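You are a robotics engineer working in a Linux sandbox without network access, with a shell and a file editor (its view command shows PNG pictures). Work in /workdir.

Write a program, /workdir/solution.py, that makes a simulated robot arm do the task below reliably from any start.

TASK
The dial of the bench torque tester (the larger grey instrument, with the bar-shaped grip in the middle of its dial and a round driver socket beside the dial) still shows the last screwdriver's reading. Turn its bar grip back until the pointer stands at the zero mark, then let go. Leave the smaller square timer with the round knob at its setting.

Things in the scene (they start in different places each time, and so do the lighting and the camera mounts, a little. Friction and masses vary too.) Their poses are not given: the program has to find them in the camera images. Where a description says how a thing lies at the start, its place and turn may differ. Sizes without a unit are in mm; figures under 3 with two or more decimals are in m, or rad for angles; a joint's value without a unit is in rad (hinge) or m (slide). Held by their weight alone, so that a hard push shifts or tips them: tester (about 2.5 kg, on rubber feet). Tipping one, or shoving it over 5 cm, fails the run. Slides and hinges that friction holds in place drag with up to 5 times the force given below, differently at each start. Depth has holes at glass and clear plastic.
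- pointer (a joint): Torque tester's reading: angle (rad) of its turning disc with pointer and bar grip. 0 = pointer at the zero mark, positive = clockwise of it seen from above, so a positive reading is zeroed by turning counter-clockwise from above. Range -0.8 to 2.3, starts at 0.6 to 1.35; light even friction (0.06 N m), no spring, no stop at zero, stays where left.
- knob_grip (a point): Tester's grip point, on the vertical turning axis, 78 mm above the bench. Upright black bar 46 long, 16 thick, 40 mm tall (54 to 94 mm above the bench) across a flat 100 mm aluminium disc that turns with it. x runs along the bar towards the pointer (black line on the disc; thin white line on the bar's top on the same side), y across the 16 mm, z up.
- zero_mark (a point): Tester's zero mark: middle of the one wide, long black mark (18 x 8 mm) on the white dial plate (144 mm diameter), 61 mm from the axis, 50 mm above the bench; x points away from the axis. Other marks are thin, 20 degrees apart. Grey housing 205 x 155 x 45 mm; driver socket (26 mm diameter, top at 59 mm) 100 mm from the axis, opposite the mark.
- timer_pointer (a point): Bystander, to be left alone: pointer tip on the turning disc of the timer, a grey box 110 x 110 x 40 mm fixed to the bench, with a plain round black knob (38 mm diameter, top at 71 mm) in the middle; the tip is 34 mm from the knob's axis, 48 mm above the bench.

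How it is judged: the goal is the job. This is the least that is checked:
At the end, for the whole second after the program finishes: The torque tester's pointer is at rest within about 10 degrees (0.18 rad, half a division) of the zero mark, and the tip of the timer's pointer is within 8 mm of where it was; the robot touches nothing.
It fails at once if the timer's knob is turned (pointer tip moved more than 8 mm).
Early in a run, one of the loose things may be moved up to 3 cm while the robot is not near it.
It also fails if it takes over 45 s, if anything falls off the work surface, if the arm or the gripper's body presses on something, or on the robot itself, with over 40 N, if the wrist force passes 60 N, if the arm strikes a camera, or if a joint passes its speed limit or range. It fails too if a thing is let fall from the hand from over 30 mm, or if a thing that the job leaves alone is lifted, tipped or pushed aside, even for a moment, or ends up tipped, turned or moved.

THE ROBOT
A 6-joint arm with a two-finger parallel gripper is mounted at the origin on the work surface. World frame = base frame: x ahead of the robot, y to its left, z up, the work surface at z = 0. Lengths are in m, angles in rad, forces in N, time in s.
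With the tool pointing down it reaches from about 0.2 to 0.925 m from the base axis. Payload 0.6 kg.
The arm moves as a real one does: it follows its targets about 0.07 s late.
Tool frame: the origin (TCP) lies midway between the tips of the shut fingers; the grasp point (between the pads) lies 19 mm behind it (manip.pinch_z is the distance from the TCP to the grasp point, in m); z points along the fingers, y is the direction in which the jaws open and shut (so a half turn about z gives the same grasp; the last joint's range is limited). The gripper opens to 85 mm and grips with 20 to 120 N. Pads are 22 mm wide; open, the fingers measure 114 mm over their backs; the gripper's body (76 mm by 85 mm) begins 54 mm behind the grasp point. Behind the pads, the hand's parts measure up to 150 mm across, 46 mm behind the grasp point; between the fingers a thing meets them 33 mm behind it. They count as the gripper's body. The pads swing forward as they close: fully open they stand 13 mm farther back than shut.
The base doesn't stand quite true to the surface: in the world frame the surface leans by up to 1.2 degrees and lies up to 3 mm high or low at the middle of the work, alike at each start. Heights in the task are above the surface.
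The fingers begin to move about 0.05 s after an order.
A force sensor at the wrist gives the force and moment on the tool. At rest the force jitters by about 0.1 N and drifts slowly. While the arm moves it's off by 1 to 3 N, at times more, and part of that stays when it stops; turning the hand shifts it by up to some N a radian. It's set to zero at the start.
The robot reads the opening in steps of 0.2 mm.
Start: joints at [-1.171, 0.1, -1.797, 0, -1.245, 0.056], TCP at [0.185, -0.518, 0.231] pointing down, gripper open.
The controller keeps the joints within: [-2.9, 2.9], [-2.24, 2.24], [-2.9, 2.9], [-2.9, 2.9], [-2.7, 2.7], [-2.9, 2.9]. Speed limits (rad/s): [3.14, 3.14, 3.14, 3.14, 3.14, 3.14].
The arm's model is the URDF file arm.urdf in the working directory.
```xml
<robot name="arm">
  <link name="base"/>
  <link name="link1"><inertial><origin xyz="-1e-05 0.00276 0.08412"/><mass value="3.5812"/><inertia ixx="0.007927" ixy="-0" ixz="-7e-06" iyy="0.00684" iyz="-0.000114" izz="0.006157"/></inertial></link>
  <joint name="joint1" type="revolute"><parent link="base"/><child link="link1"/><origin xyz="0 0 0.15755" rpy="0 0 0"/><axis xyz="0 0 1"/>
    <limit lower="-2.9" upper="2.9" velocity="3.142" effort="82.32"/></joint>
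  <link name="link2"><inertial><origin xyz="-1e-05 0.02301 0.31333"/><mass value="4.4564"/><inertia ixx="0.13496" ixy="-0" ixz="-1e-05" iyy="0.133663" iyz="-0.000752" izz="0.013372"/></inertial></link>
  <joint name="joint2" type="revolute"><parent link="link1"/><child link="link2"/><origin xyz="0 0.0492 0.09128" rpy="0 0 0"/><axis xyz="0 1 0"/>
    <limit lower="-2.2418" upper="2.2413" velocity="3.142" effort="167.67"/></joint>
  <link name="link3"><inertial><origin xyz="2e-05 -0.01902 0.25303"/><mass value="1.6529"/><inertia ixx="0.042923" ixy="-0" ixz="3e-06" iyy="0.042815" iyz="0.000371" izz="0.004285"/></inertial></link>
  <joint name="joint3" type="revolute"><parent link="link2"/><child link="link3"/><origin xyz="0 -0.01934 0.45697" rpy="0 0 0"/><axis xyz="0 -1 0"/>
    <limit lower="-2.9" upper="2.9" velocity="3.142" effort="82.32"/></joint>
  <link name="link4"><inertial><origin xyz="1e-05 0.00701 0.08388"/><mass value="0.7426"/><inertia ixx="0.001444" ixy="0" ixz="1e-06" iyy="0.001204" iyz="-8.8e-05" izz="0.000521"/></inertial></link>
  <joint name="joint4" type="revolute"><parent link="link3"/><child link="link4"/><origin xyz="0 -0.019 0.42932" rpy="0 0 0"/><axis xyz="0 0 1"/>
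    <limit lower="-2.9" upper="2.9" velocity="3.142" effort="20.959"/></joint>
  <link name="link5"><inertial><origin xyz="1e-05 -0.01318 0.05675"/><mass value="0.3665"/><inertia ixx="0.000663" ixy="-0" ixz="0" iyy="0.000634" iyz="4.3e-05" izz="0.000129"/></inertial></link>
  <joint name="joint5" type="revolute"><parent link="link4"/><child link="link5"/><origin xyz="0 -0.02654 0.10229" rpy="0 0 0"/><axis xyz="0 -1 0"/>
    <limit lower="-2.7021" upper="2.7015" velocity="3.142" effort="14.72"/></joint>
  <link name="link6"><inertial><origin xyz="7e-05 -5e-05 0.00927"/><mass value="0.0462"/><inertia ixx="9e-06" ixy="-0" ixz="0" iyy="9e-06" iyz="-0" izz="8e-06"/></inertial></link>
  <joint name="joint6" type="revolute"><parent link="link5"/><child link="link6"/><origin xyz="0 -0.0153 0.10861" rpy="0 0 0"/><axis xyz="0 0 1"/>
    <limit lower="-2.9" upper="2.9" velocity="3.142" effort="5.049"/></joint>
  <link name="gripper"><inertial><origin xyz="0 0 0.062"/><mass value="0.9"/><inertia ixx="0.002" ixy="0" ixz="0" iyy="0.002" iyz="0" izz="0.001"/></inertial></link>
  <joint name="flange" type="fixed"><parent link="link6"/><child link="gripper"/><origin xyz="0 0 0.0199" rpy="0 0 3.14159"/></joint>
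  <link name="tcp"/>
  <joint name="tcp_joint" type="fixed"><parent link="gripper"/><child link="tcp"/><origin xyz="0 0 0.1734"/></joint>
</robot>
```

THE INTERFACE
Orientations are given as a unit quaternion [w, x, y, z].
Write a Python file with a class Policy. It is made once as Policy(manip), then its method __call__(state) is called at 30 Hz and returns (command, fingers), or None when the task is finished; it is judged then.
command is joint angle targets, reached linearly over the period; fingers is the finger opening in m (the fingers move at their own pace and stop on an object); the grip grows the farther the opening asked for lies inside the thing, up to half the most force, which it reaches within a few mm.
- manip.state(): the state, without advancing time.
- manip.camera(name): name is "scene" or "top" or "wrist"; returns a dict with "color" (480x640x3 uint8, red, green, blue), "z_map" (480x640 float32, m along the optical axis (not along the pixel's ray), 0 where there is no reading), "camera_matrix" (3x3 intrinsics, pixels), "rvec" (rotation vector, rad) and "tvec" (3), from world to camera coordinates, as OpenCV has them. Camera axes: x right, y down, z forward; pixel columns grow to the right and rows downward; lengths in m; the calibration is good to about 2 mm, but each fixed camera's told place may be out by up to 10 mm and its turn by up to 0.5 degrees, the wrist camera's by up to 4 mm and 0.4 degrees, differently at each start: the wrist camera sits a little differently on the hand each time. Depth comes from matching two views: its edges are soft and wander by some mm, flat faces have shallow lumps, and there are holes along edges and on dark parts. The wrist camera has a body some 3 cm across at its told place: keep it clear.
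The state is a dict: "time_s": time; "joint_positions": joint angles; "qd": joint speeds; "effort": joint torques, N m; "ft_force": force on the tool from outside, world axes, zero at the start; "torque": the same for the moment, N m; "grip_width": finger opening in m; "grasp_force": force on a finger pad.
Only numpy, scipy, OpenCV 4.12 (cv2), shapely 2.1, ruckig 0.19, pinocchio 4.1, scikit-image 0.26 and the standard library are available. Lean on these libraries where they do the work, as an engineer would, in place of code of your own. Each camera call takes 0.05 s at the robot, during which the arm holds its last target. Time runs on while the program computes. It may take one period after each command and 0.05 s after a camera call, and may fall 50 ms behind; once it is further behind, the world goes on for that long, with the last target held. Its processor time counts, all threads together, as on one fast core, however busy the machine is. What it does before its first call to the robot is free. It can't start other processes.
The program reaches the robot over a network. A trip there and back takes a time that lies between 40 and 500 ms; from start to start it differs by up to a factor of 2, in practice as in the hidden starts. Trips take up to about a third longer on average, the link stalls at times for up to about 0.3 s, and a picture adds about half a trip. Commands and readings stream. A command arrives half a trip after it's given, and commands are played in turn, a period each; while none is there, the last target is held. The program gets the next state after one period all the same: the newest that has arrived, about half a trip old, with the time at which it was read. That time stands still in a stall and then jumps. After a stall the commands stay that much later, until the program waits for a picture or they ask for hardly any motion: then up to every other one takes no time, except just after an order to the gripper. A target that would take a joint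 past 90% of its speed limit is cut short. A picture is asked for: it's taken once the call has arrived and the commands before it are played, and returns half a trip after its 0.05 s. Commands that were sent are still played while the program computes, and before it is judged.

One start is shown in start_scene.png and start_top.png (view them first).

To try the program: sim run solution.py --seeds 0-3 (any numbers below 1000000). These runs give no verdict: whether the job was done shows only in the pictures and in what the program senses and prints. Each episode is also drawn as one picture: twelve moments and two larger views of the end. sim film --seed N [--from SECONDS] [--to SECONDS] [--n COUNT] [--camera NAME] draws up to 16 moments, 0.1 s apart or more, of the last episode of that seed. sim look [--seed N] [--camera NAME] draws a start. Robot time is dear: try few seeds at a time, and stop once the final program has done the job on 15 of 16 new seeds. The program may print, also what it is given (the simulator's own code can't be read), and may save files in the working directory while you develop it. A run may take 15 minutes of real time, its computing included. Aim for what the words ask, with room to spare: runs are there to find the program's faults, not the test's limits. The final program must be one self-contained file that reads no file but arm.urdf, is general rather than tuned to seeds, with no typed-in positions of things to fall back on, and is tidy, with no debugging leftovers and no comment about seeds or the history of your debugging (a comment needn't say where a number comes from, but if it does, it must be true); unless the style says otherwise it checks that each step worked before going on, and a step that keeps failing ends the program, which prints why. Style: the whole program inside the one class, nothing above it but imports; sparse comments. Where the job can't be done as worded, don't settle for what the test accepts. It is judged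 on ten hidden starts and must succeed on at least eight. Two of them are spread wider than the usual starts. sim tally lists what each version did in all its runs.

View /workdir/start_scene.png

View /workdir/start_top.png

```bash
cd /workdir; ls -la; cat arm.urdf | head -50; sim --help; nproc
```

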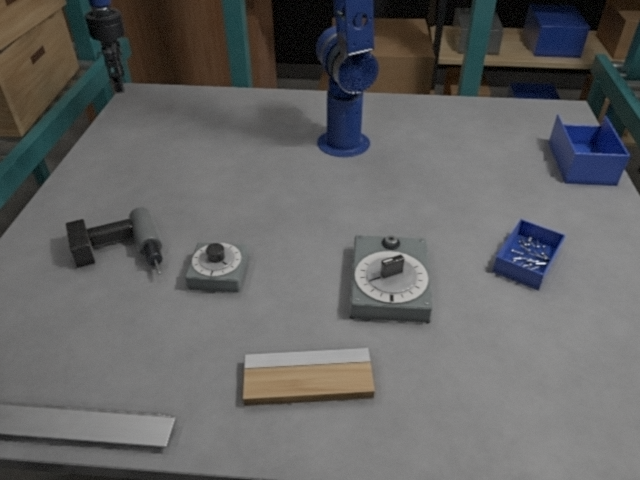

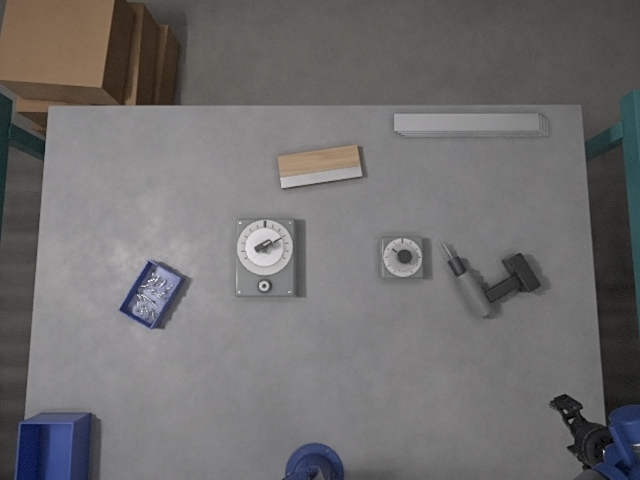

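```text
total 736
drwxr-xr-x  3 agent agent   4096 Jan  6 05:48 .
drwxr-xr-x 23 root  root    4096 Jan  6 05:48 ..
-rw-r--r--  1 agent agent   3026 Jan  1  1970 arm.urdf
drwxr-xr-x  2 agent agent   4096 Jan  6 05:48 pics
-rw-r--r--  1 agent agent 375019 Jan  1  1970 start_scene.png
-rw-r--r--  1 agent agent 359345 Jan  1  1970 start_top.png
<robot name="arm">
  <link name="base"/>
  <link name="link1"><inertial><origin xyz="-1e-05 0.00276 0.08412"/><mass value="3.5812"/><inertia ixx="0.007927" ixy="-0" ixz="-7e-06" iyy="0.00684" iyz="-0.000114" izz="0.006157"/></inertial></link>
  <joint name="joint1" type="revolute"><parent link="base"/><child link="link1"/><origin xyz="0 0 0.15755" rpy="0 0 0"/><axis xyz="0 0 1"/>
    <limit lower="-2.9" upper="2.9" velocity="3.142" effort="82.32"/></joint>
  <link name="link2"><inertial><origin xyz="-1e-05 0.02301 0.31333"/><mass value="4.4564"/><inertia ixx="0.13496" ixy="-0" ixz="-1e-05" iyy="0.133663" iyz="-0.000752" izz="0.013372"/></inertial></link>
  <joint name="joint2" type="revolute"><parent link="link1"/><child link="link2"/><origin xyz="0 0.0492 0.09128" rpy="0 0 0"/><axis xyz="0 1 0"/>
    <limit lower="-2.2418" upper="2.2413" velocity="3.142" effort="167.67"/></joint>
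  <link name="link3"><inertial><origin xyz="2e-05 -0.01902 0.25303"/><mass value="1.6529"/><inertia ixx="0.042923" ixy="-0" ixz="3e-06" iyy="0.042815" iyz="0.000371" izz="0.004285"/></inertial></link>
  <joint name="joint3" type="revolute"><parent link="link2"/><child link="link3"/><origin xyz="0 -0.01934 0.45697" rpy="0 0 0"/><axis xyz="0 -1 0"/>
    <limit lower="-2.9" upper="2.9" velocity="3.142" effort="82.32"/></joint>
  <link name="link4"><inertial><origin xyz="1e-05 0.00701 0.08388"/><mass value="0.7426"/><inertia ixx="0.001444" ixy="0" ixz="1e-06" iyy="0.001204" iyz="-8.8e-05" izz="0.000521"/></inertial></link>
  <joint name="joint4" type="revolute"><parent link="link3"/><child link="link4"/><origin xyz="0 -0.019 0.42932" rpy="0 0 0"/><axis xyz="0 0 1"/>
    <limit lower="-2.9" upper="2.9" velocity="3.142" effort="20.959"/></joint>
  <link name="link5"><inertial><origin xyz="1e-05 -0.01318 0.05675"/><mass value="0.3665"/><inertia ixx="0.000663" ixy="-0" ixz="0" iyy="0.000634" iyz="4.3e-05" izz="0.000129"/></inertial></link>
  <joint name="joint5" type="revolute"><parent link="link4"/><child link="link5"/><origin xyz="0 -0.02654 0.10229" rpy="0 0 0"/><axis xyz="0 -1 0"/>
    <limit lower="-2.7021" upper="2.7015" velocity="3.142" effort="14.72"/></joint>
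  <link name="link6"><inertial><origin xyz="7e-05 -5e-05 0.00927"/><mass value="0.0462"/><inertia ixx="9e-06" ixy="-0" ixz="0" iyy="9e-06" iyz="-0" izz="8e-06"/></inertial></link>
  <joint name="joint6" type="revolute"><parent link="link5"/><child link="link6"/><origin xyz="0 -0.0153 0.10861" rpy="0 0 0"/><axis xyz="0 0 1"/>
    <limit lower="-2.9" upper="2.9" velocity="3.142" effort="5.049"/></joint>
  <link name="gripper"><inertial><origin xyz="0 0 0.062"/><mass value="0.9"/><inertia ixx="0.002" ixy="0" ixz="0" iyy="0.002" iyz="0" izz="0.001"/></inertial></link>
  <joint name="flange" type="fixed"><parent link="link6"/><child link="gripper"/><origin xyz="0 0 0.0199" rpy="0 0 3.14159"/></joint>
  <link name="tcp"/>
  <joint name="tcp_joint" type="fixed"><parent link="gripper"/><child link="tcp"/><origin xyz="0 0 0.1734"/></joint>
</robot>usage: sim [-h] {run,look,film,tally} ...

positional arguments:
  {run,look,film,tally}

options:
  -h, --help            show this help message and exit
4
```

```bash
cd /workdir; sim run -h; sim look -h; sim film -h; for s in 1 2 3 4 5 6; do sim look --seed $s --camera top; done; sim look --seed 1 --camera wrist; ls pics
```

```text
usage: sim run [-h] [--seeds SEEDS] [--film] program

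positional arguments:
  program

options:
  -h, --help     show this help message and exit
  --seeds SEEDS
  --film
usage: sim look [-h] [--seed SEED] [--camera CAMERA]

options:
  -h, --help       show this help message and exit
  --seed SEED
  --camera CAMERA
usage: sim film [-h] [--seed SEED] [--from START] [--to STOP] [--n N]
                [--camera CAMERA]

options:
  -h, --help       show this help message and exit
  --seed SEED
  --from START
  --to STOP
  --n N
  --camera CAMERA
picture: /workdir/pics/look_1.png
picture: /workdir/pics/look_2.png
picture: /workdir/pics/look_3.png
picture: /workdir/pics/look_4.png
picture: /workdir/pics/look_5.png
picture: /workdir/pics/look_6.png
picture: /workdir/pics/look_7.png
look_1.png
look_2.png
look_3.png
look_4.png
look_5.png
look_6.png
look_7.png
```

```bash
cd /workdir; python3 -c "
import cv2,numpy as np
im=[cv2.imread(f'pics/look_{i}.png') for i in range(1,8)]
print([i.shape for i in im])
cv2.imwrite('m.png',np.vstack([np.hstack(im[0:3]),np.hstack(im[3:6])]))"
```

View /workdir/m.png

View /workdir/pics/look_7.png

```text
[(480, 640, 3), (480, 640, 3), (480, 640, 3), (480, 640, 3), (480, 640, 3), (480, 640, 3), (480, 640, 3)]
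```

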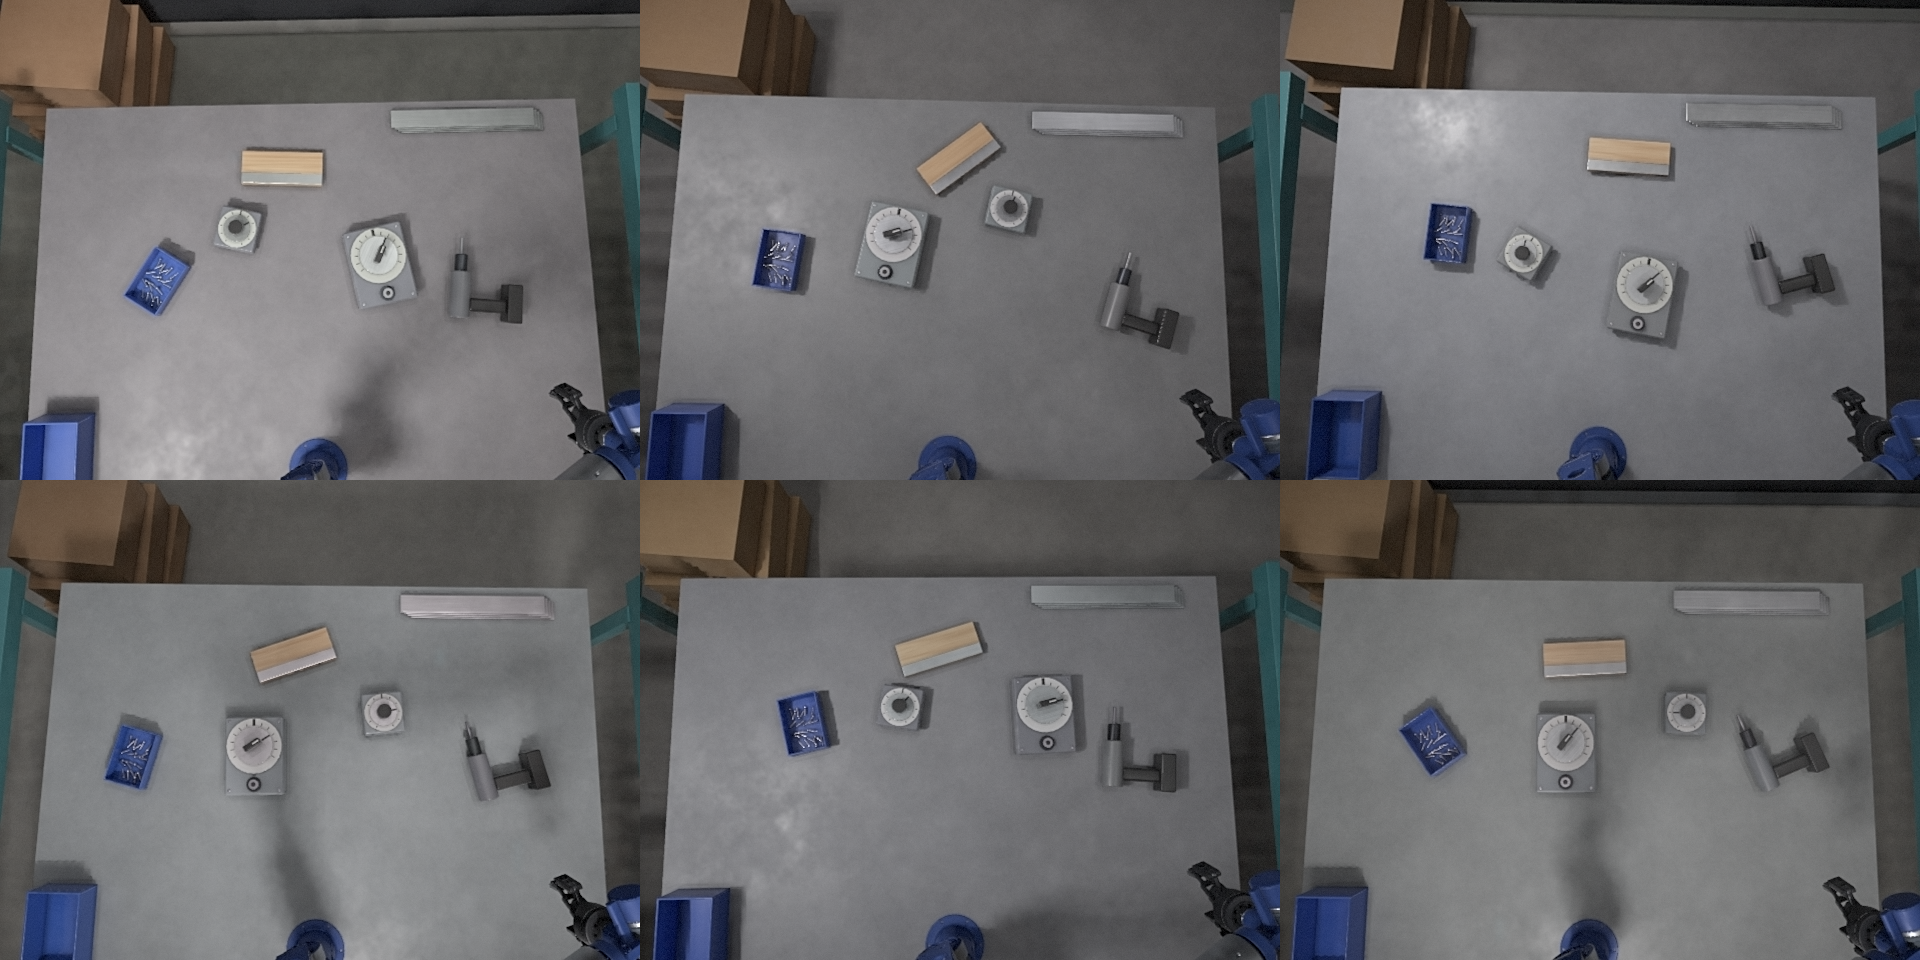

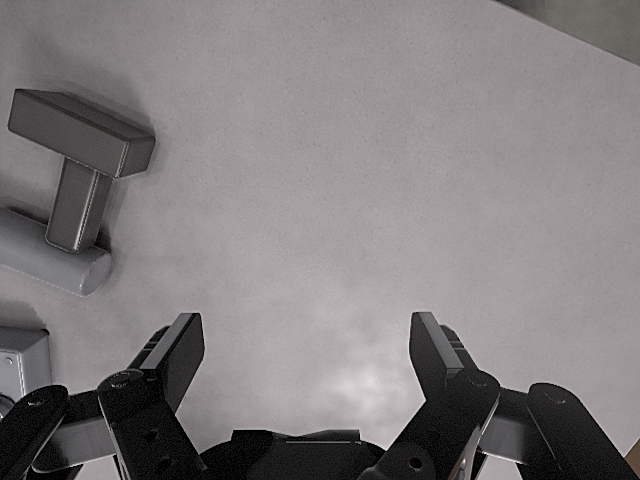

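```bash
cd /workdir; mkdir -p data; cat > probe.py <<'E'
import numpy as np, pickle, time
class Policy:
    def __init__(s, manip):
        s.m=manip; print([a for a in dir(manip) if not a.startswith('_')], manip.pinch_z)
    def __call__(s, st):
        d={n:s.m.camera(n) for n in ('top','scene','wrist')}
        d['st']=st; print(st, s.m.state()['time_s'])
        pickle.dump(d,open(f'data/p{int(time.time()*1000)}.pkl','wb'))
        return None
E
sim run probe.py --seeds 1-3; ls data
```

```text
seed 1: ran (2.09 s)
  peaks (forces smoothed over 0.04 s; joint_speed as a share of its limit): {'wrist_N': 0.03, 'joint_speed': 0.0}
  printed:
    ['Unreachable', 'camera', 'pinch_z', 'state'] 0.0187
    {'time_s': 0.0, 'joint_positions': array([-1.17060143e+00,  9.98149085e-02, -1.79711799e+00,  5.81474488e-05,
           -1.24475089e+00,  5.64019848e-02]), 'qd': array([-0.00024253,  0.00011563, -0.00089498, -0.00012574,  0.00136776,
            0.00073438]), 'effort': array([  0.06573733, -18.88122023,  14.88235872,  -0.46248931,
             0.05825297,   0.02528537]), 'ft_force': array([0., 0., 0.]), 'torque': array([0.00532294, 0.00354842, 0.00200574]), 'grasp_force': 0.0, 'grip_width': 0.085312} 0.725
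seed 2: ran (1.85 s)
  peaks (forces smoothed over 0.04 s; joint_speed as a share of its limit): {'wrist_N': 0.03, 'joint_speed': 0.0}
  printed:
    ['Unreachable', 'camera', 'pinch_z', 'state'] 0.0187
    {'time_s': 0.0, 'joint_positions': array([-1.17059648e+00,  9.98150344e-02, -1.79711562e+00,  6.14648660e-05,
           -1.24475489e+00,  5.64049349e-02]), 'qd': array([-0.00035897, -0.00046733,  0.0004961 ,  0.00025001,  0.00091534,
           -0.00076688]), 'effort': array([  0.05994889, -18.90514575,  14.86786423,  -0.46706127,
             0.03072237,  -0.01954225]), 'ft_force': array([0., 0., 0.]), 'torque': array([-8.17131909e-05,  7.73307103e-04,  5.83145823e-04]), 'grasp_force': 0.0, 'grip_width': 0.085312} 0.5083
seed 3: ran (2.0 s)
  peaks (forces smoothed over 0.04 s; joint_speed as a share of its limit): {'wrist_N': 0.03, 'joint_speed': 0.0}
  printed:
    ['Unreachable', 'camera', 'pinch_z', 'state'] 0.0187
    {'time_s': 0.0, 'joint_positions': array([-1.17060004e+00,  9.98143727e-02, -1.79711930e+00,  6.10469686e-05,
           -1.24474594e+00,  5.64000472e-02]), 'qd': array([-5.12736500e-04,  4.17552341e-04,  4.52609863e-06,  4.35870776e-04,
            1.65121567e-04, -5.47615180e-04]), 'effort': array([ 3.72315385e-02, -1.89453430e+01,  1.48617494e+01, -4.36610080e-01,
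            4.35306191e-02, -3.88298884e-03]), 'ft_force': array([0., 0., 0.]), 'torque': array([-0.00419046,  0.00065634,  0.00319449]), 'grasp_force': 0.0, 'grip_width': 0.085312} 0.6417
3 run
p1799214547459.pkl
p1799214547814.pkl
p1799214547974.pkl
```

```bash
cd /workdir; cat > a.py <<'E'
import pickle,glob,numpy as np,cv2,pinocchio as pin
np.set_printoptions(precision=4,suppress=True)
m=pin.buildModelFromUrdf('arm.urdf');D=m.createData();f=m.getFrameId('tcp')
rows=[]
for p in sorted(glob.glob('data/p*.pkl')):
    d=pickle.load(open(p,'rb'))
    pin.framesForwardKinematics(m,D,d['st']['joint_positions']);T=D.oMf[f].homogeneous;print(T)
    r=[]
    for n in('top','scene','wrist'):
        c=d[n];R=cv2.Rodrigues(np.array(c['rvec']))[0];C=np.eye(4);C[:3,:3]=R.T;C[:3,3]=-R.T@c['tvec']
        print(n,c['camera_matrix'].ravel(),C[:3,3],C[:3,2])
        if n=='wrist':print(np.linalg.inv(T)@C)
        v,u=np.mgrid[:480,:640];K=c['camera_matrix'];z=c['z_map']
        P=np.stack([(u-K[0,2])/K[0,0]*z,(v-K[1,2])/K[1,1]*z,z],-1)@C[:3,:3].T+C[:3,3]
        h=cv2.applyColorMap(np.clip((P[...,2]+.02)/.13*255,0,255).astype('u1'),cv2.COLORMAP_TURBO);h[z==0]=0
        r.append(h)
    rows.append(np.hstack(r))
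cv2.imwrite('m.png',np.vstack(rows))
E
python3 a.py
```

View /workdir/m.png

```text
[[ 0.337  -0.9415  0.      0.1854]
 [-0.9415 -0.337   0.0001 -0.5178]
 [-0.0001 -0.0001 -1.      0.2313]
 [ 0.      0.      0.      1.    ]]
top [464.1296   0.     320.8316   0.     464.1296 231.2088   0.       0.
   1.    ] [ 0.4648 -0.0011  1.2647] [ 0.1191 -0.0186 -0.9927]
scene [558.3284   0.     327.8297   0.     558.3284 246.4388   0.       0.
   1.    ] [1.3731 0.0554 0.8348] [-0.7176 -0.0706 -0.6929]
wrist [357.7621   0.     321.5984   0.     357.7621 240.1842   0.       0.
   1.    ] [ 0.2089 -0.5937  0.3735] [-0.1056  0.2927 -0.9504]
[[ 0.0013 -0.9504 -0.3111  0.0794]
 [ 1.      0.0011  0.0008  0.0035]
 [-0.0005 -0.3111  0.9504 -0.1422]
 [ 0.      0.      0.      1.    ]]
[[ 0.337  -0.9415  0.      0.1854]
 [-0.9415 -0.337   0.0001 -0.5178]
 [-0.0001 -0.0001 -1.      0.2313]
 [ 0.      0.      0.      1.    ]]
top [464.1296   0.     320.8316   0.     464.1296 231.2088   0.       0.
   1.    ] [ 0.4774 -0.0177  1.2646] [ 0.0871  0.0129 -0.9961]
scene [558.3284   0.     327.8297   0.     558.3284 246.4388   0.       0.
   1.    ] [1.3736 0.0409 0.8363] [-0.7164 -0.06   -0.6951]
wrist [357.7621   0.     321.5984   0.     357.7621 240.1842   0.       0.
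   1.    ] [ 0.2089 -0.5937  0.3735] [-0.1056  0.2927 -0.9504]
[[ 0.0013 -0.9504 -0.3111  0.0794]
 [ 1.      0.0011  0.0008  0.0035]
 [-0.0005 -0.3111  0.9504 -0.1422]
 [ 0.      0.      0.      1.    ]]
[[ 0.337  -0.9415  0.      0.1854]
 [-0.9415 -0.337   0.0001 -0.5178]
 [-0.0001 -0.     -1.      0.2313]
 [ 0.      0.      0.      1.    ]]
top [464.1296   0.     320.8316   0.     464.1296 231.2088   0.       0.
   1.    ] [ 0.4498 -0.0161  1.255 ] [ 0.122   0.0084 -0.9925]
scene [558.3284   0.     327.8297   0.     558.3284 246.4388   0.       0.
   1.    ] [1.3595 0.0259 0.8107] [-0.7287 -0.0259 -0.6844]
wrist [357.7621   0.     321.5984   0.     357.7621 240.1842   0.       0.
   1.    ] [ 0.2089 -0.5937  0.3735] [-0.1056  0.2927 -0.9504]
[[ 0.0013 -0.9504 -0.3111  0.0794]
 [ 1.      0.0011  0.0008  0.0035]
 [-0.0005 -0.3111  0.9504 -0.1422]
 [ 0.      0.      0.      1.    ]]
```

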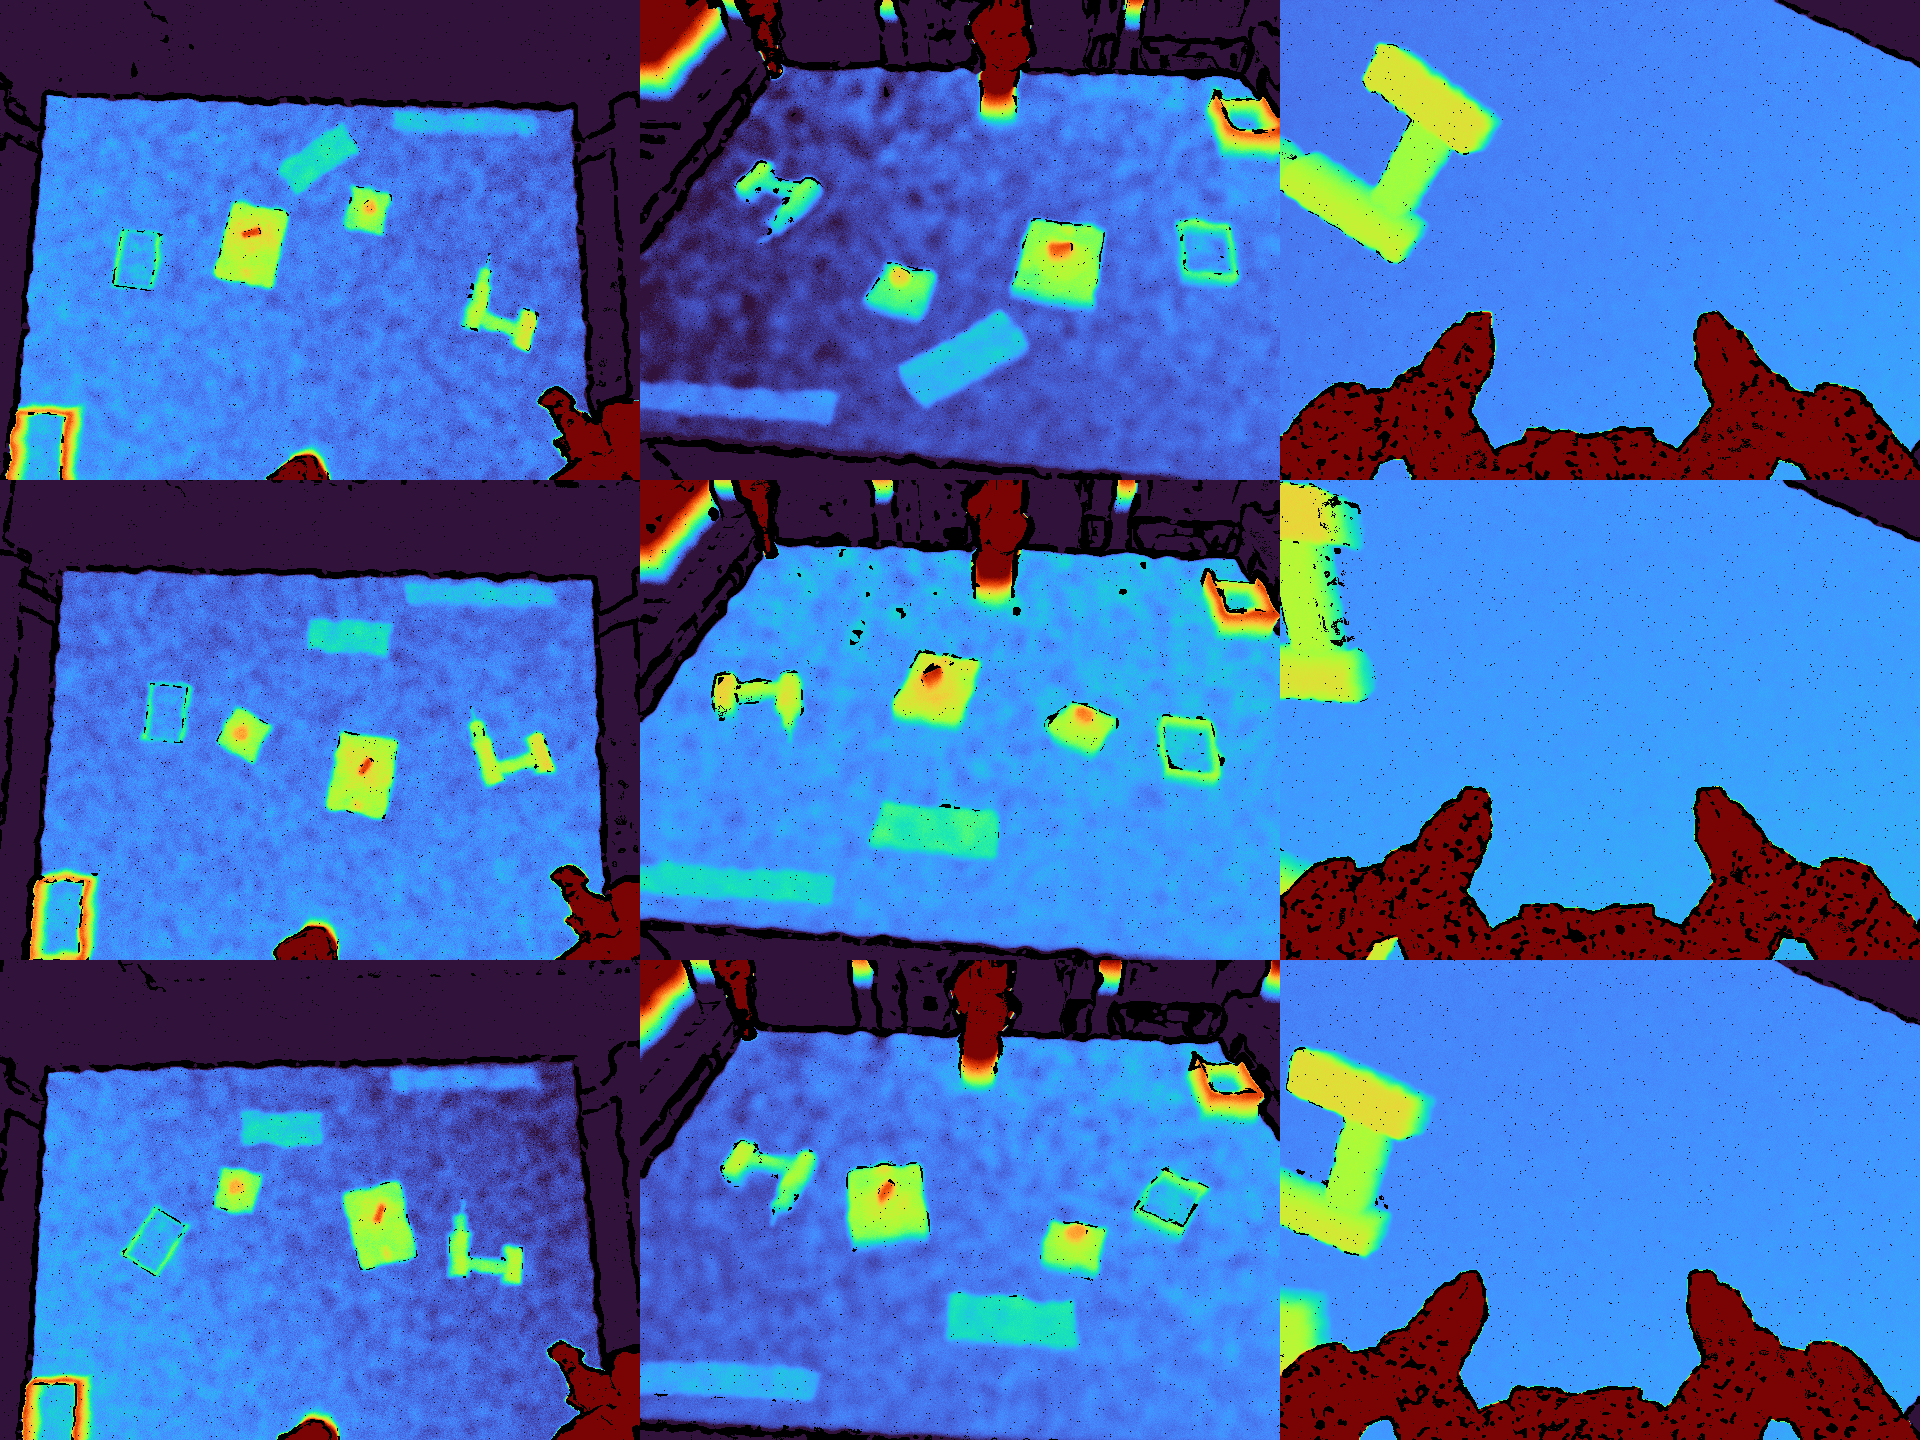

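```bash
cd /workdir; cat > probe2.py <<'E'
import numpy as np, pickle, time, cv2, pinocchio as pin
from scipy import ndimage
class Policy:
    def __init__(self, manip):
        self.manip=manip
        self.model=pin.buildModelFromUrdf('arm.urdf');self.data=self.model.createData();self.tcp=self.model.getFrameId('tcp')
        self.q=None;self.fingers=.085;self.steps=self.run()
    def __call__(self, st):
        self.state=st
        if self.q is None:self.q=np.array(st['joint_positions'])
        try: next(self.steps)
        except StopIteration: return None
        return self.q.copy(),self.fingers
    def ik(self,p,yaw,q):
        c,s=np.cos(yaw),np.sin(yaw)
        goal=pin.SE3(np.array([[c,s,0],[s,-c,0],[0,0,-1.]]),np.array(p));q=q.copy()
        for _ in range(100):
            pin.framesForwardKinematics(self.model,self.data,q)
            e=pin.log6(self.data.oMf[self.tcp].actInv(goal)).vector
            if np.linalg.norm(e)<1e-6:return q
            J=pin.computeFrameJacobian(self.model,self.data,q,self.tcp)
            d=np.linalg.solve(J.T@J+1e-6*np.eye(6),J.T@e);q+=d*min(1,.3/abs(d).max())
    def move(self,q):
        q0=self.q;n=int(30*max(.6,abs(q-q0).max()*1.875/1.5))
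        for i in range(1,n+1):
            t=i/n;self.q=q0+(q-q0)*t**3*(10-15*t+6*t*t);yield
        for i in range(9):yield
    def run(self):
        c=self.manip.camera('top');out=[c]
        R=cv2.Rodrigues(np.array(c['rvec']))[0];K=c['camera_matrix'];z=c['z_map'];v,u=np.mgrid[:480,:640]
        P=(np.stack([(u-K[0,2])/K[0,0]*z,(v-K[1,2])/K[1,1]*z,z],-1)-c['tvec'])@R
        m=((P[...,2]>.025)&(P[...,2]<.11)).astype('u1');m=cv2.morphologyEx(m,cv2.MORPH_CLOSE,np.ones((5,5)))
        d=ndimage.distance_transform_edt(m);i=np.unravel_index(d.argmax(),d.shape);p=P[i]
        b=(np.linalg.norm(P[...,:2]-p[:2],axis=-1)<.08)&(P[...,2]>.075)&(z>0);p=np.median(P[b],0);print(p)
        for yaw,h in((0,.16),(.8,.16),(-1,.16),(-1,.13)):
            yield from self.move(self.ik([p[0],p[1],h],yaw,self.q))
            t=self.state['time_s'];c=self.manip.camera('wrist');s=self.manip.state();c['q']=self.q;c['st']=s;out.append(c);print(t,s['time_s'],s['joint_positions']-self.q,s['ft_force'])
        pickle.dump(out,open(f'data/w{int(time.time()*1000)}.pkl','wb'))
E
sim run probe2.py --seeds 3-5; python3 -c "
import cv2,numpy as np,pickle,glob
cv2.imwrite('m.png',np.vstack([np.hstack([c['color'][:400,80:560,::-1] for c in pickle.load(open(p,'rb'))[1:]]) for p in sorted(glob.glob('data/w*'))]))"
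```

View /workdir/m.png

```text
seed 3: ran (8.83 s)
  peaks (forces smoothed over 0.04 s; joint_speed as a share of its limit): {'wrist_N': 2.02, 'joint_speed': 0.49}
  printed:
    [ 0.44445155 -0.11713092  0.08574072]
    1.6583 1.9333 [-1.79368886e-03 -6.65376022e-04  4.10621189e-04  1.86521087e-04
     -3.05759729e-05  1.95000017e-05] [-0.34091839 -0.45610204 -0.38466129]
    3.2 3.45 [-4.76888373e-04 -3.86145414e-05 -7.07206548e-06  1.02141453e-05
      1.10138983e-05 -6.41394913e-05] [-0.76429527 -0.50583796 -0.47432043]
    5.9917 6.25 [ 7.33990505e-05  1.01121702e-04 -1.26915689e-05  9.19415830e-06
      1.01816561e-05  4.53082843e-05] [ 0.02220766 -0.29936383 -0.33184367]
    7.15 7.475 [ 7.53324807e-05  2.32723262e-04 -2.72697360e-04  6.67396414e-06
     -3.81919967e-05  4.55153029e-05] [-0.1994533  -0.24884231 -0.41454891]
seed 4: ran (9.68 s)
  peaks (forces smoothed over 0.04 s; joint_speed as a share of its limit): {'wrist_N': 2.36, 'joint_speed': 0.48}
  printed:
    [0.5134013  0.16958617 0.08628705]
    2.4083 2.65 [-1.04634770e-03 -5.35845510e-05  9.57161901e-05  1.12119670e-04
     -1.98959516e-05  1.46554374e-07] [0.86740216 0.16076392 0.23822015]
    3.925 4.3583 [-2.14939077e-04 -1.70315015e-06  1.26276490e-05  3.11570119e-05
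     -3.39849353e-06  2.20455819e-05] [1.48626139 0.16273819 0.15986433]
    6.9 7.1667 [ 4.52655985e-05 -4.17807796e-07  1.14988271e-05 -1.17961052e-04
      1.51644678e-05  4.36779845e-05] [ 0.71713697 -0.28145222  0.12625836]
    8.0667 8.325 [ 4.30208053e-05  5.10734341e-04 -5.37310442e-04 -1.23164243e-04
     -3.13559449e-05  4.10864972e-05] [0.43309574 0.63772266 0.168552  ]
seed 5: ran (8.46 s, 0.05 s of it while the program computed)
  peaks (forces smoothed over 0.04 s; joint_speed as a share of its limit): {'wrist_N': 2.89, 'joint_speed': 0.49}
  printed:
    [ 0.60834096 -0.23523733  0.08349069]
    1.5333 1.75 [-3.14979523e-03 -8.59743147e-05  2.56039691e-04  1.50190126e-04
     -6.86276655e-05  1.88043937e-05] [-0.36292608 -0.7279662   0.29166188]
    3.0167 3.2333 [-4.01122642e-04 -1.02367467e-04  2.58871760e-04 -6.50518733e-06
     -1.72090473e-05 -8.14568189e-05] [ 0.1948911  -1.25110917  0.16081956]
    5.7667 5.9917 [ 1.11550740e-04 -9.94245877e-05  7.78520274e-06 -1.30218180e-05
      2.49389175e-05  5.73321444e-05] [ 0.34495859 -0.70801967 -0.26459983]
    6.8917 7.1083 [ 1.16981183e-04  6.93501349e-04 -5.43150769e-04 -1.90201715e-05
     -4.99826885e-05  5.16925233e-05] [ 0.02886132 -0.43974645 -0.03734359]
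seed 3 drawn, picture: /workdir/pics/film_6_3.png
seed 4 drawn, picture: /workdir/pics/film_6_4.png
seed 5 drawn, picture: /workdir/pics/film_6_5.png
3 run
```

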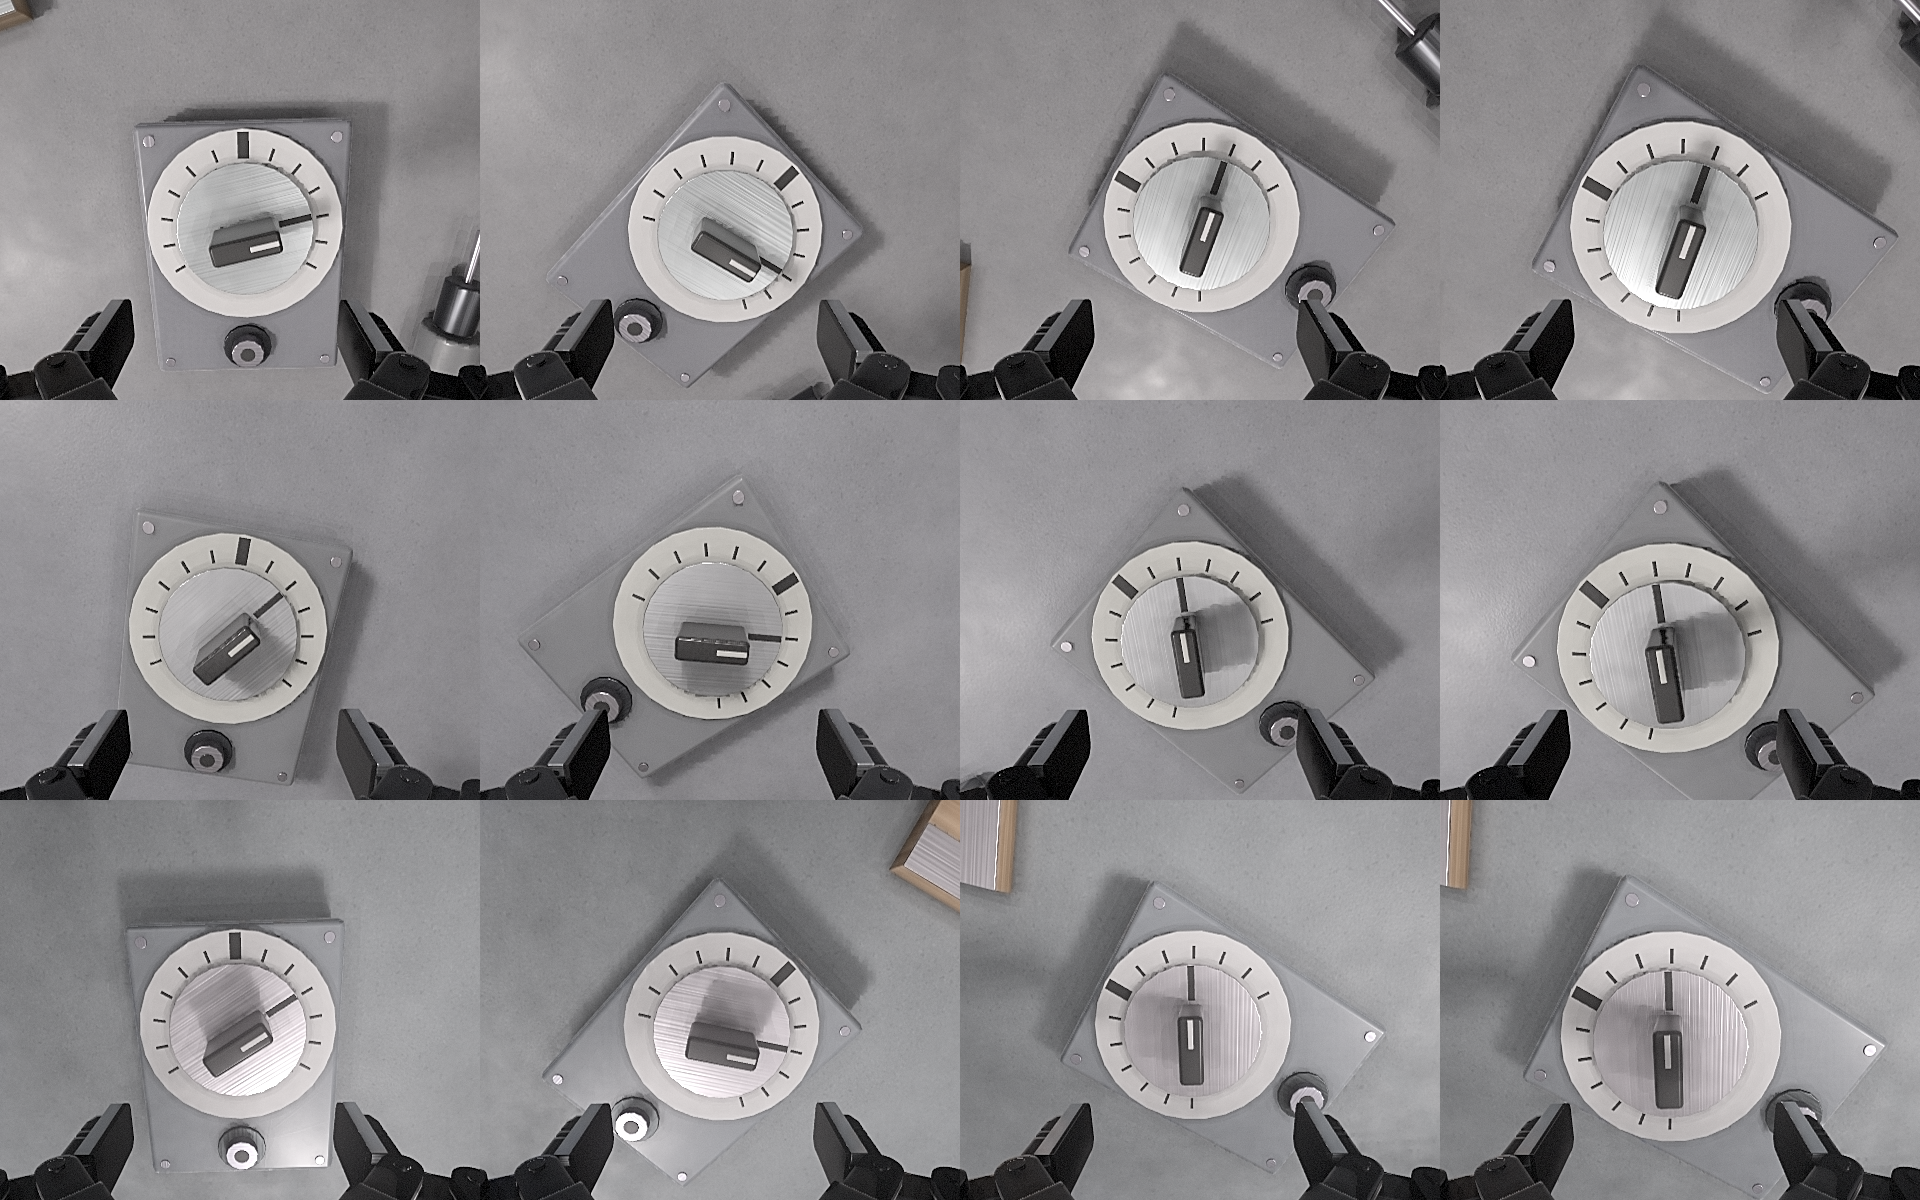

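```bash
cd /workdir; cat > solution.py <<'E'
from types import SimpleNamespace

import cv2
import numpy as np
import pinocchio as pin
from scipy import ndimage, optimize


class Policy:
    """Finds the torque tester, turns its bar grip to zero and checks the result by eye."""

    class Failure(Exception):
        pass

    RATE = 30
    OPEN, APPROACH, SQUEEZE = 0.085, 0.050, 0.010
    PLATE_RADIUS, BAR_THICKNESS = 0.072, 0.016
    # Heights above the bench: dial plate, turning disc, grasp point, TCP while looking.
    PLATE_Z, DISC_Z, GRASP_Z, VIEW_Z = 0.050, 0.054, 0.083, 0.160
    TOLERANCE = 0.04
    FORCE_LIMIT = 25.0
    LAST_START_S = 31.0

    def __init__(self, manip):
        self.manip = manip
        self.model = pin.buildModelFromUrdf("arm.urdf")
        self.data = self.model.createData()
        self.tcp = self.model.getFrameId("tcp")
        self.state = self.q = None
        self.fingers = self.OPEN
        self.up = np.array([0.0, 0.0, 1.0])
        self.mount_error = np.zeros(3)
        self.pose = None
        self.steps = self.run()

    def __call__(self, state):
        self.state = state
        if self.q is None:
            self.q = np.array(state["joint_positions"], float)
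        try:
            next(self.steps)
        except StopIteration:
            return None
        except self.Failure as why:
            print(f"Giving up: {why}")
            return None
        return self.q.copy(), self.fingers

    # ---- The job ----

    def run(self):
        centre = self.locate_tester()
        dial = yield from self.look(centre, np.arctan2(centre[1], centre[0]))
        dial = yield from self.survey(dial)
        for _ in range(3):
            if abs(dial.reading) < self.TOLERANCE or self.state["time_s"] > self.LAST_START_S:
                break
            yield from self.turn_to_zero(dial)
            dial = yield from self.look(dial.centre, self.pose[1])
        if abs(dial.reading) >= self.TOLERANCE:
            raise self.Failure(f"the pointer is still {dial.reading:+.3f} rad from zero")
        print(f"Done: the pointer is {dial.reading:+.3f} rad from zero")

    def survey(self, dial):
        """Views at several hand yaws tell the dial's axis from the wrist camera's mounting error."""
        views = [dial]
        for _ in range(3):
            yaw = self.zero_yaw(dial) - dial.reading
            for extra in (1.5, 0.0):
                dial = yield from self.look(dial.centre, yaw + extra)
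                views = views[-2:] + [dial]
            lhs = np.vstack([np.hstack([np.eye(3), v.hand[:, :2]]) for v in views])
            rhs = np.vstack([np.column_stack([v.centre, v.up]) for v in views])
            fit = np.linalg.lstsq(lhs, rhs, rcond=None)[0]
            misfit = np.abs(lhs @ fit - rhs)[:, 0].max()
            if (misfit < 0.0015 and np.linalg.norm(fit[3:, 0]) < 0.012
                    and abs(views[-2].reading - dial.reading) < 0.1):
                self.mount_error[:2] = fit[3:, 0]
                self.up = fit[:3, 1] / np.linalg.norm(fit[:3, 1])
                dial.centre = fit[:3, 0]
                return dial
        raise self.Failure("the views of the dial do not agree")

    def turn_to_zero(self, dial):
        """One try at grip, turn and release; the hand always ends open above the dial."""
        end = self.zero_yaw(dial)
        start = end - dial.reading
        above = self.over(dial.centre, self.VIEW_Z)
        grip = self.over(dial.centre, self.GRASP_Z - self.manip.pinch_z)
        yield from self.move_line(above, start)
        rest = np.array(self.state["ft_force"])
        try:
            self.fingers = self.APPROACH
            yield from self.move_line(grip, start, rest)
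            yield from self.settle(0.003, rest)
            yield from self.grasp()
            yield from self.move_line(grip, end, rest)
            yield from self.settle(0.003, rest)
        except self.Failure as why:
            print(f"Backing off: {why}")
        self.fingers = self.OPEN
        yield from self.wait(lambda s: s["grip_width"] > 0.035, "the fingers did not open")
        yield from self.move_line(above, self.pose[1])

    def grasp(self):
        self.fingers = self.SQUEEZE
        yield from self.wait(
            lambda s: s["grasp_force"] > 15 and abs(s["grip_width"] - self.BAR_THICKNESS) < 0.004,
            "the fingers did not close on the bar")

    def look(self, centre, yaw):
        """Reads the dial with the wrist camera, from right above its axis."""
        problem = "the hand did not get above the dial"
        for attempt in range(4):
            hand_yaw = yaw + 0.1 * attempt
            yield from self.move_joints(self.over(centre, self.VIEW_Z), hand_yaw)
            yield from self.settle(0.01)
            try:
                view = self.take_picture("wrist")
                seen = self.find_plate(view, centre)
                hand = self.rotation(hand_yaw)
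                aimed, centre = centre, seen - hand @ self.mount_error
                if np.linalg.norm((centre - aimed)[:2]) < 0.025:
                    zero, reading = self.read_dial(view, seen)
                    return SimpleNamespace(centre=centre, up=view.up, hand=hand, zero=zero, reading=reading)
            except self.Failure as why:
                problem = why
        raise self.Failure(problem)

    def zero_yaw(self, dial):
        """Hand yaw at zero reading: camera on the pointer's side unless joint 6 cannot reach that."""
        bearing = np.arctan2(dial.centre[1], dial.centre[0])
        offset = self.wrap(dial.zero - bearing)
        if not -1.3 < offset < 1.85:
            offset = self.wrap(offset + np.pi)
        return bearing + offset

    def over(self, centre, height):
        return centre + self.up * (height - self.PLATE_Z)

    @staticmethod
    def wrap(angle):
        return (angle + np.pi) % (2 * np.pi) - np.pi

    # ---- Motion ----

    @staticmethod
    def level(up):
        return pin.Quaternion.FromTwoVectors(np.array([0.0, 0.0, 1.0]), up).matrix()

    def rotation(self, yaw):
        c, s = np.cos(yaw), np.sin(yaw)
        return self.level(self.up) @ np.array([[c, s, 0], [s, -c, 0], [0, 0, -1]])

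    def solve(self, point, yaw):
        goal = pin.SE3(self.rotation(yaw), point)
        q = self.q.copy()
        bearing = np.arctan2(point[1], point[0])
        q[0], q[5] = bearing, bearing - yaw
        for _ in range(60):
            pin.framesForwardKinematics(self.model, self.data, q)
            error = pin.log6(self.data.oMf[self.tcp].actInv(goal)).vector
            if np.linalg.norm(error) < 1e-6:
                if np.all(np.abs(q) < self.model.upperPositionLimit - 0.03):
                    return q
                break
            jac = pin.computeFrameJacobian(self.model, self.data, q, self.tcp)
            step = np.linalg.solve(jac.T @ jac + 1e-6 * np.eye(6), jac.T @ error)
            q += step * min(1.0, 0.3 / np.abs(step).max())
        raise self.Failure(f"cannot reach {point.round(3)} at yaw {yaw:.2f}")

    def ramp(self, seconds):
        t = np.linspace(0, 1, int(max(seconds, 0.2) * self.RATE) + 1)[1:]
        return t ** 3 * (10 - 15 * t + 6 * t ** 2)

    def move_joints(self, point, yaw):
        start = self.q
        delta = self.solve(point, yaw) - start
        for s in self.ramp(0.3 + np.max(np.abs(delta) * [1.1, 1.3, 1.3, 0.8, 0.8, 0.8])):
            self.q = start + s * delta
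            yield
        self.pose = point, yaw

    def move_line(self, point, yaw, rest_force=None):
        point0, yaw0 = self.pose
        for s in self.ramp(0.3 + max(np.linalg.norm(point - point0) / 0.1, abs(yaw - yaw0) / 0.7)):
            self.check_force(rest_force)
            pose = point0 + s * (point - point0), yaw0 + s * (yaw - yaw0)
            self.q, self.pose = self.solve(*pose), pose
            yield

    def check_force(self, rest_force):
        if rest_force is not None:
            force = np.linalg.norm(self.state["ft_force"] - rest_force)
            if force > self.FORCE_LIMIT:
                raise self.Failure(f"{force:.0f} N on the hand")

    def settle(self, tolerance, rest_force=None):
        yield from self.wait(lambda s: np.abs(s["joint_positions"] - self.q).max() < tolerance,
                             "the arm did not reach its target", rest_force)

    def wait(self, condition, complaint, rest_force=None):
        held = 0
        for _ in range(3 * self.RATE):
            yield
            self.check_force(rest_force)
            held = held + 1 if condition(self.state) else 0
            if held >= 4:
                return
        raise self.Failure(complaint)

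    # ---- Vision ----

    def take_picture(self, name):
        """A picture with its points in the world and the bench plane as this camera sees it."""
        shot = self.manip.camera(name)
        rvec, tvec = (np.asarray(shot[key], float).ravel() for key in ("rvec", "tvec"))
        rot, matrix = cv2.Rodrigues(rvec)[0], np.asarray(shot["camera_matrix"], float)
        v, u = np.nonzero(shot["z_map"][::2, ::2] > 0)
        rays = np.column_stack([2 * u, 2 * v, np.ones(len(u))]) @ np.linalg.inv(matrix).T
        points = (rays * shot["z_map"][2 * v, 2 * u, None] - tvec) @ rot
        points = points[np.hypot(points[:, 0], points[:, 1]) < 1.0]
        sample = points[::8]
        lhs = np.column_stack([sample[:, :2], np.ones(len(sample))])
        plane = np.zeros(3)
        for band in (0.03, 0.015, 0.008, 0.005, 0.004):
            near = np.abs(sample[:, 2] - lhs @ plane) < band
            if near.sum() < 200:
                raise self.Failure(f"the {name} camera does not see the bench")
            plane = np.linalg.lstsq(lhs[near], sample[near, 2], rcond=None)[0]
        up = np.array([-plane[0], -plane[1], 1.0])
        up /= np.linalg.norm(up)
        return SimpleNamespace(grey=shot["color"].mean(axis=2, dtype=np.float32), points=points, up=up,
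                               level=plane[2] * up[2], projection=matrix @ np.column_stack([rot, tvec]))

    def sample(self, view, origin, x, y):
        """Log brightness at offsets x, y from origin, in the plane parallel to the bench."""
        axes = self.level(view.up)
        homography = view.projection @ np.vstack([np.column_stack([axes[:, :2], origin]), [0, 0, 1]])
        pixels = cv2.perspectiveTransform(np.dstack([x, y]).astype(np.float32), homography)
        return np.log(cv2.remap(view.grey, pixels, None, cv2.INTER_LINEAR, borderMode=cv2.BORDER_REPLICATE) + 10)

    def sample_polar(self, view, origin, angles, radii):
        return self.sample(view, origin, np.outer(np.cos(angles), radii), np.outer(np.sin(angles), radii))

    def locate_tester(self):
        for name in ("top", "scene", "top"):
            try:
                view = self.take_picture(name)
                return self.find_plate(view, self.find_housing(view))
            except self.Failure as why:
                problem = why
        raise self.Failure(problem)

    def find_housing(self, view):
        """The widest raised patch on the bench: the tester is 155 mm wide, the timer only 110."""
        cell = 0.008
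        height = view.points @ view.up - view.level
        raised = view.points[(height > 0.03) & (height < 0.11)]
        edges = np.arange(-1.0, 1.0, cell)
        grid = np.histogram2d(raised[:, 0], raised[:, 1], [edges, edges])[0] > 0
        room = ndimage.distance_transform_edt(ndimage.binary_closing(grid, np.ones((3, 3)))) * cell
        if room.max() < 0.06:
            raise self.Failure("nothing on the bench is as large as the tester")
        xy = edges[np.argwhere(room > room.max() - cell)].mean(axis=0) + cell / 2
        return np.append(xy, self.PLATE_Z)

    def find_plate(self, view, guess):
        """Centre of the white dial plate, from its rim."""
        axes = self.level(view.up)
        origin = guess + view.up * (view.level + self.PLATE_Z - guess @ view.up)
        cell, reach, ring_reach = 0.002, 80, 40
        y, x = np.mgrid[-reach:reach + 1, -reach:reach + 1] * cell
        gy, gx = np.gradient(cv2.GaussianBlur(self.sample(view, origin, x, y), (0, 0), 1.0))
        size = np.hypot(gx, gy) + 0.03
        y, x = np.mgrid[-ring_reach:ring_reach + 1, -ring_reach:ring_reach + 1] * cell
        radius = np.hypot(x, y) + 1e-9
        ring = -np.exp(-((radius - self.PLATE_RADIUS) / 0.003) ** 2) / radius
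        votes = sum(cv2.matchTemplate(g / size, np.float32(ring * k), cv2.TM_CCORR) for g, k in ((gx, x), (gy, y)))
        origin = origin + axes[:, :2] @ (np.array(cv2.minMaxLoc(votes)[3]) - (reach - ring_reach)) * cell

        angles = np.radians(np.arange(0, 360, 2))
        radii = self.PLATE_RADIUS + np.arange(-0.008, 0.008, 0.00025)
        slope = ndimage.gaussian_filter1d(self.sample_polar(view, origin, angles, radii), 3, axis=1, order=1)
        rim = radii[slope.argmin(axis=1), None] * np.column_stack([np.cos(angles), np.sin(angles)])
        fit = optimize.least_squares(lambda c: np.linalg.norm(rim - c[:2], axis=1) - c[2],
                                     [0, 0, self.PLATE_RADIUS], loss="cauchy", f_scale=0.0005)
        if np.mean(np.abs(fit.fun) < 0.0015) < 0.55 or abs(fit.x[2] - self.PLATE_RADIUS) > 0.004:
            raise self.Failure("the tester's dial plate was not found")
        return origin + axes[:, :2] @ fit.x[:2]

    def read_dial(self, view, centre):
        """Direction of the zero mark, and the pointer's angle clockwise of it."""
        zero = self.find_mark(view, centre, 0.055, 0.067, 0.008, "zero mark")
        disc = centre + view.up * (self.DISC_Z - self.PLATE_Z)
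        pointer = self.find_mark(view, disc, 0.038, 0.047, 0.003, "pointer")
        return zero, self.wrap(zero - pointer)

    def find_mark(self, view, origin, inner, outer, width, name):
        """Direction of the dark radial stripe of this width between two radii."""
        step = np.radians(0.25)
        angles = np.arange(1440) * step
        profile = self.sample_polar(view, origin, angles, np.linspace(inner, outer, 12)).mean(axis=1)
        span = int(width / (0.5 * (inner + outer)) / step) | 1
        smooth = ndimage.uniform_filter1d(profile, span, mode="wrap")
        gap = span + span // 2
        contrast = np.minimum(np.roll(smooth, gap), np.roll(smooth, -gap)) - smooth
        best = contrast.argmax()
        offsets = self.wrap(angles - angles[best])
        rival = contrast[np.abs(offsets) > gap * step].max()
        if contrast[best] < max(0.2, 1.5 * rival):
            raise self.Failure(f"the {name} was not found")
        weights = np.clip(contrast - 0.5 * contrast[best], 0, None) * (np.abs(offsets) < gap * step)
        return angles[best] + np.average(offsets, weights=weights)
E
cat > off.py <<'E'
import pickle,glob,numpy as np,time,types
from solution import Policy
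np.set_printoptions(precision=4,suppress=True)
class M:
    def camera(s,n): return s.c
m=M();P=Policy(m)
for p in sorted(glob.glob('data/p*.pkl')):
    d=pickle.load(open(p,'rb'))
    for n in('top','scene'):
        m.c=d[n];t=time.process_time();v=P.take_picture(n);g=P.find_housing(v)
        try:print(n,g,P.find_plate(v,g),v.up,time.process_time()-t)
        except P.Failure as e:print(n,g,e)
for p in sorted(glob.glob('data/w*.pkl')):
    d=pickle.load(open(p,'rb'));m.c=d[0];c=P.locate_tester();print(c);L=[];Rr=[]
    for m.c,yaw in zip(d[1:],(0,.8,-1,-1)):
        t=time.process_time();v=P.take_picture('wrist');s=P.find_plate(v,c);print('  ',s,v.up,np.array(P.read_dial(v,s)),time.process_time()-t)
        L.append(np.hstack([np.eye(3),P.rotation(yaw)[:,:2]]));Rr.append(np.c_[s,v.up])
    L=np.vstack(L[:3]);Rr=np.vstack(Rr[:3]);f=np.linalg.lstsq(L,Rr,rcond=None)[0];print(f.T,abs(L@f-Rr).max(0))
E
python3 off.py
```

```text
top [0.572  0.1589 0.05  ] [0.6005 0.1532 0.0513] [ 0.0019 -0.0065  1.    ] 0.06770058599999995
scene [0.5598 0.1612 0.05  ] [0.5833 0.1586 0.0446] [ 0.0062 -0.0133  0.9999] 0.06922894299999993
top [ 0.4194 -0.1129  0.05  ] [ 0.4475 -0.1178  0.051 ] [0.0073 0.0006 1.    ] 0.06400296000000005
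Traceback (most recent call last):
  File "/workdir/off.py", line 10, in <module>
    m.c=d[n];t=time.process_time();v=P.take_picture(n);g=P.find_housing(v)
                                                         ~~~~~~~~~~~~~~^^^
  File "/workdir/solution.py", line 264, in find_housing
    raise self.Failure("nothing on the bench is as large as the tester")
solution.Policy.Failure: nothing on the bench is as large as the tester
```

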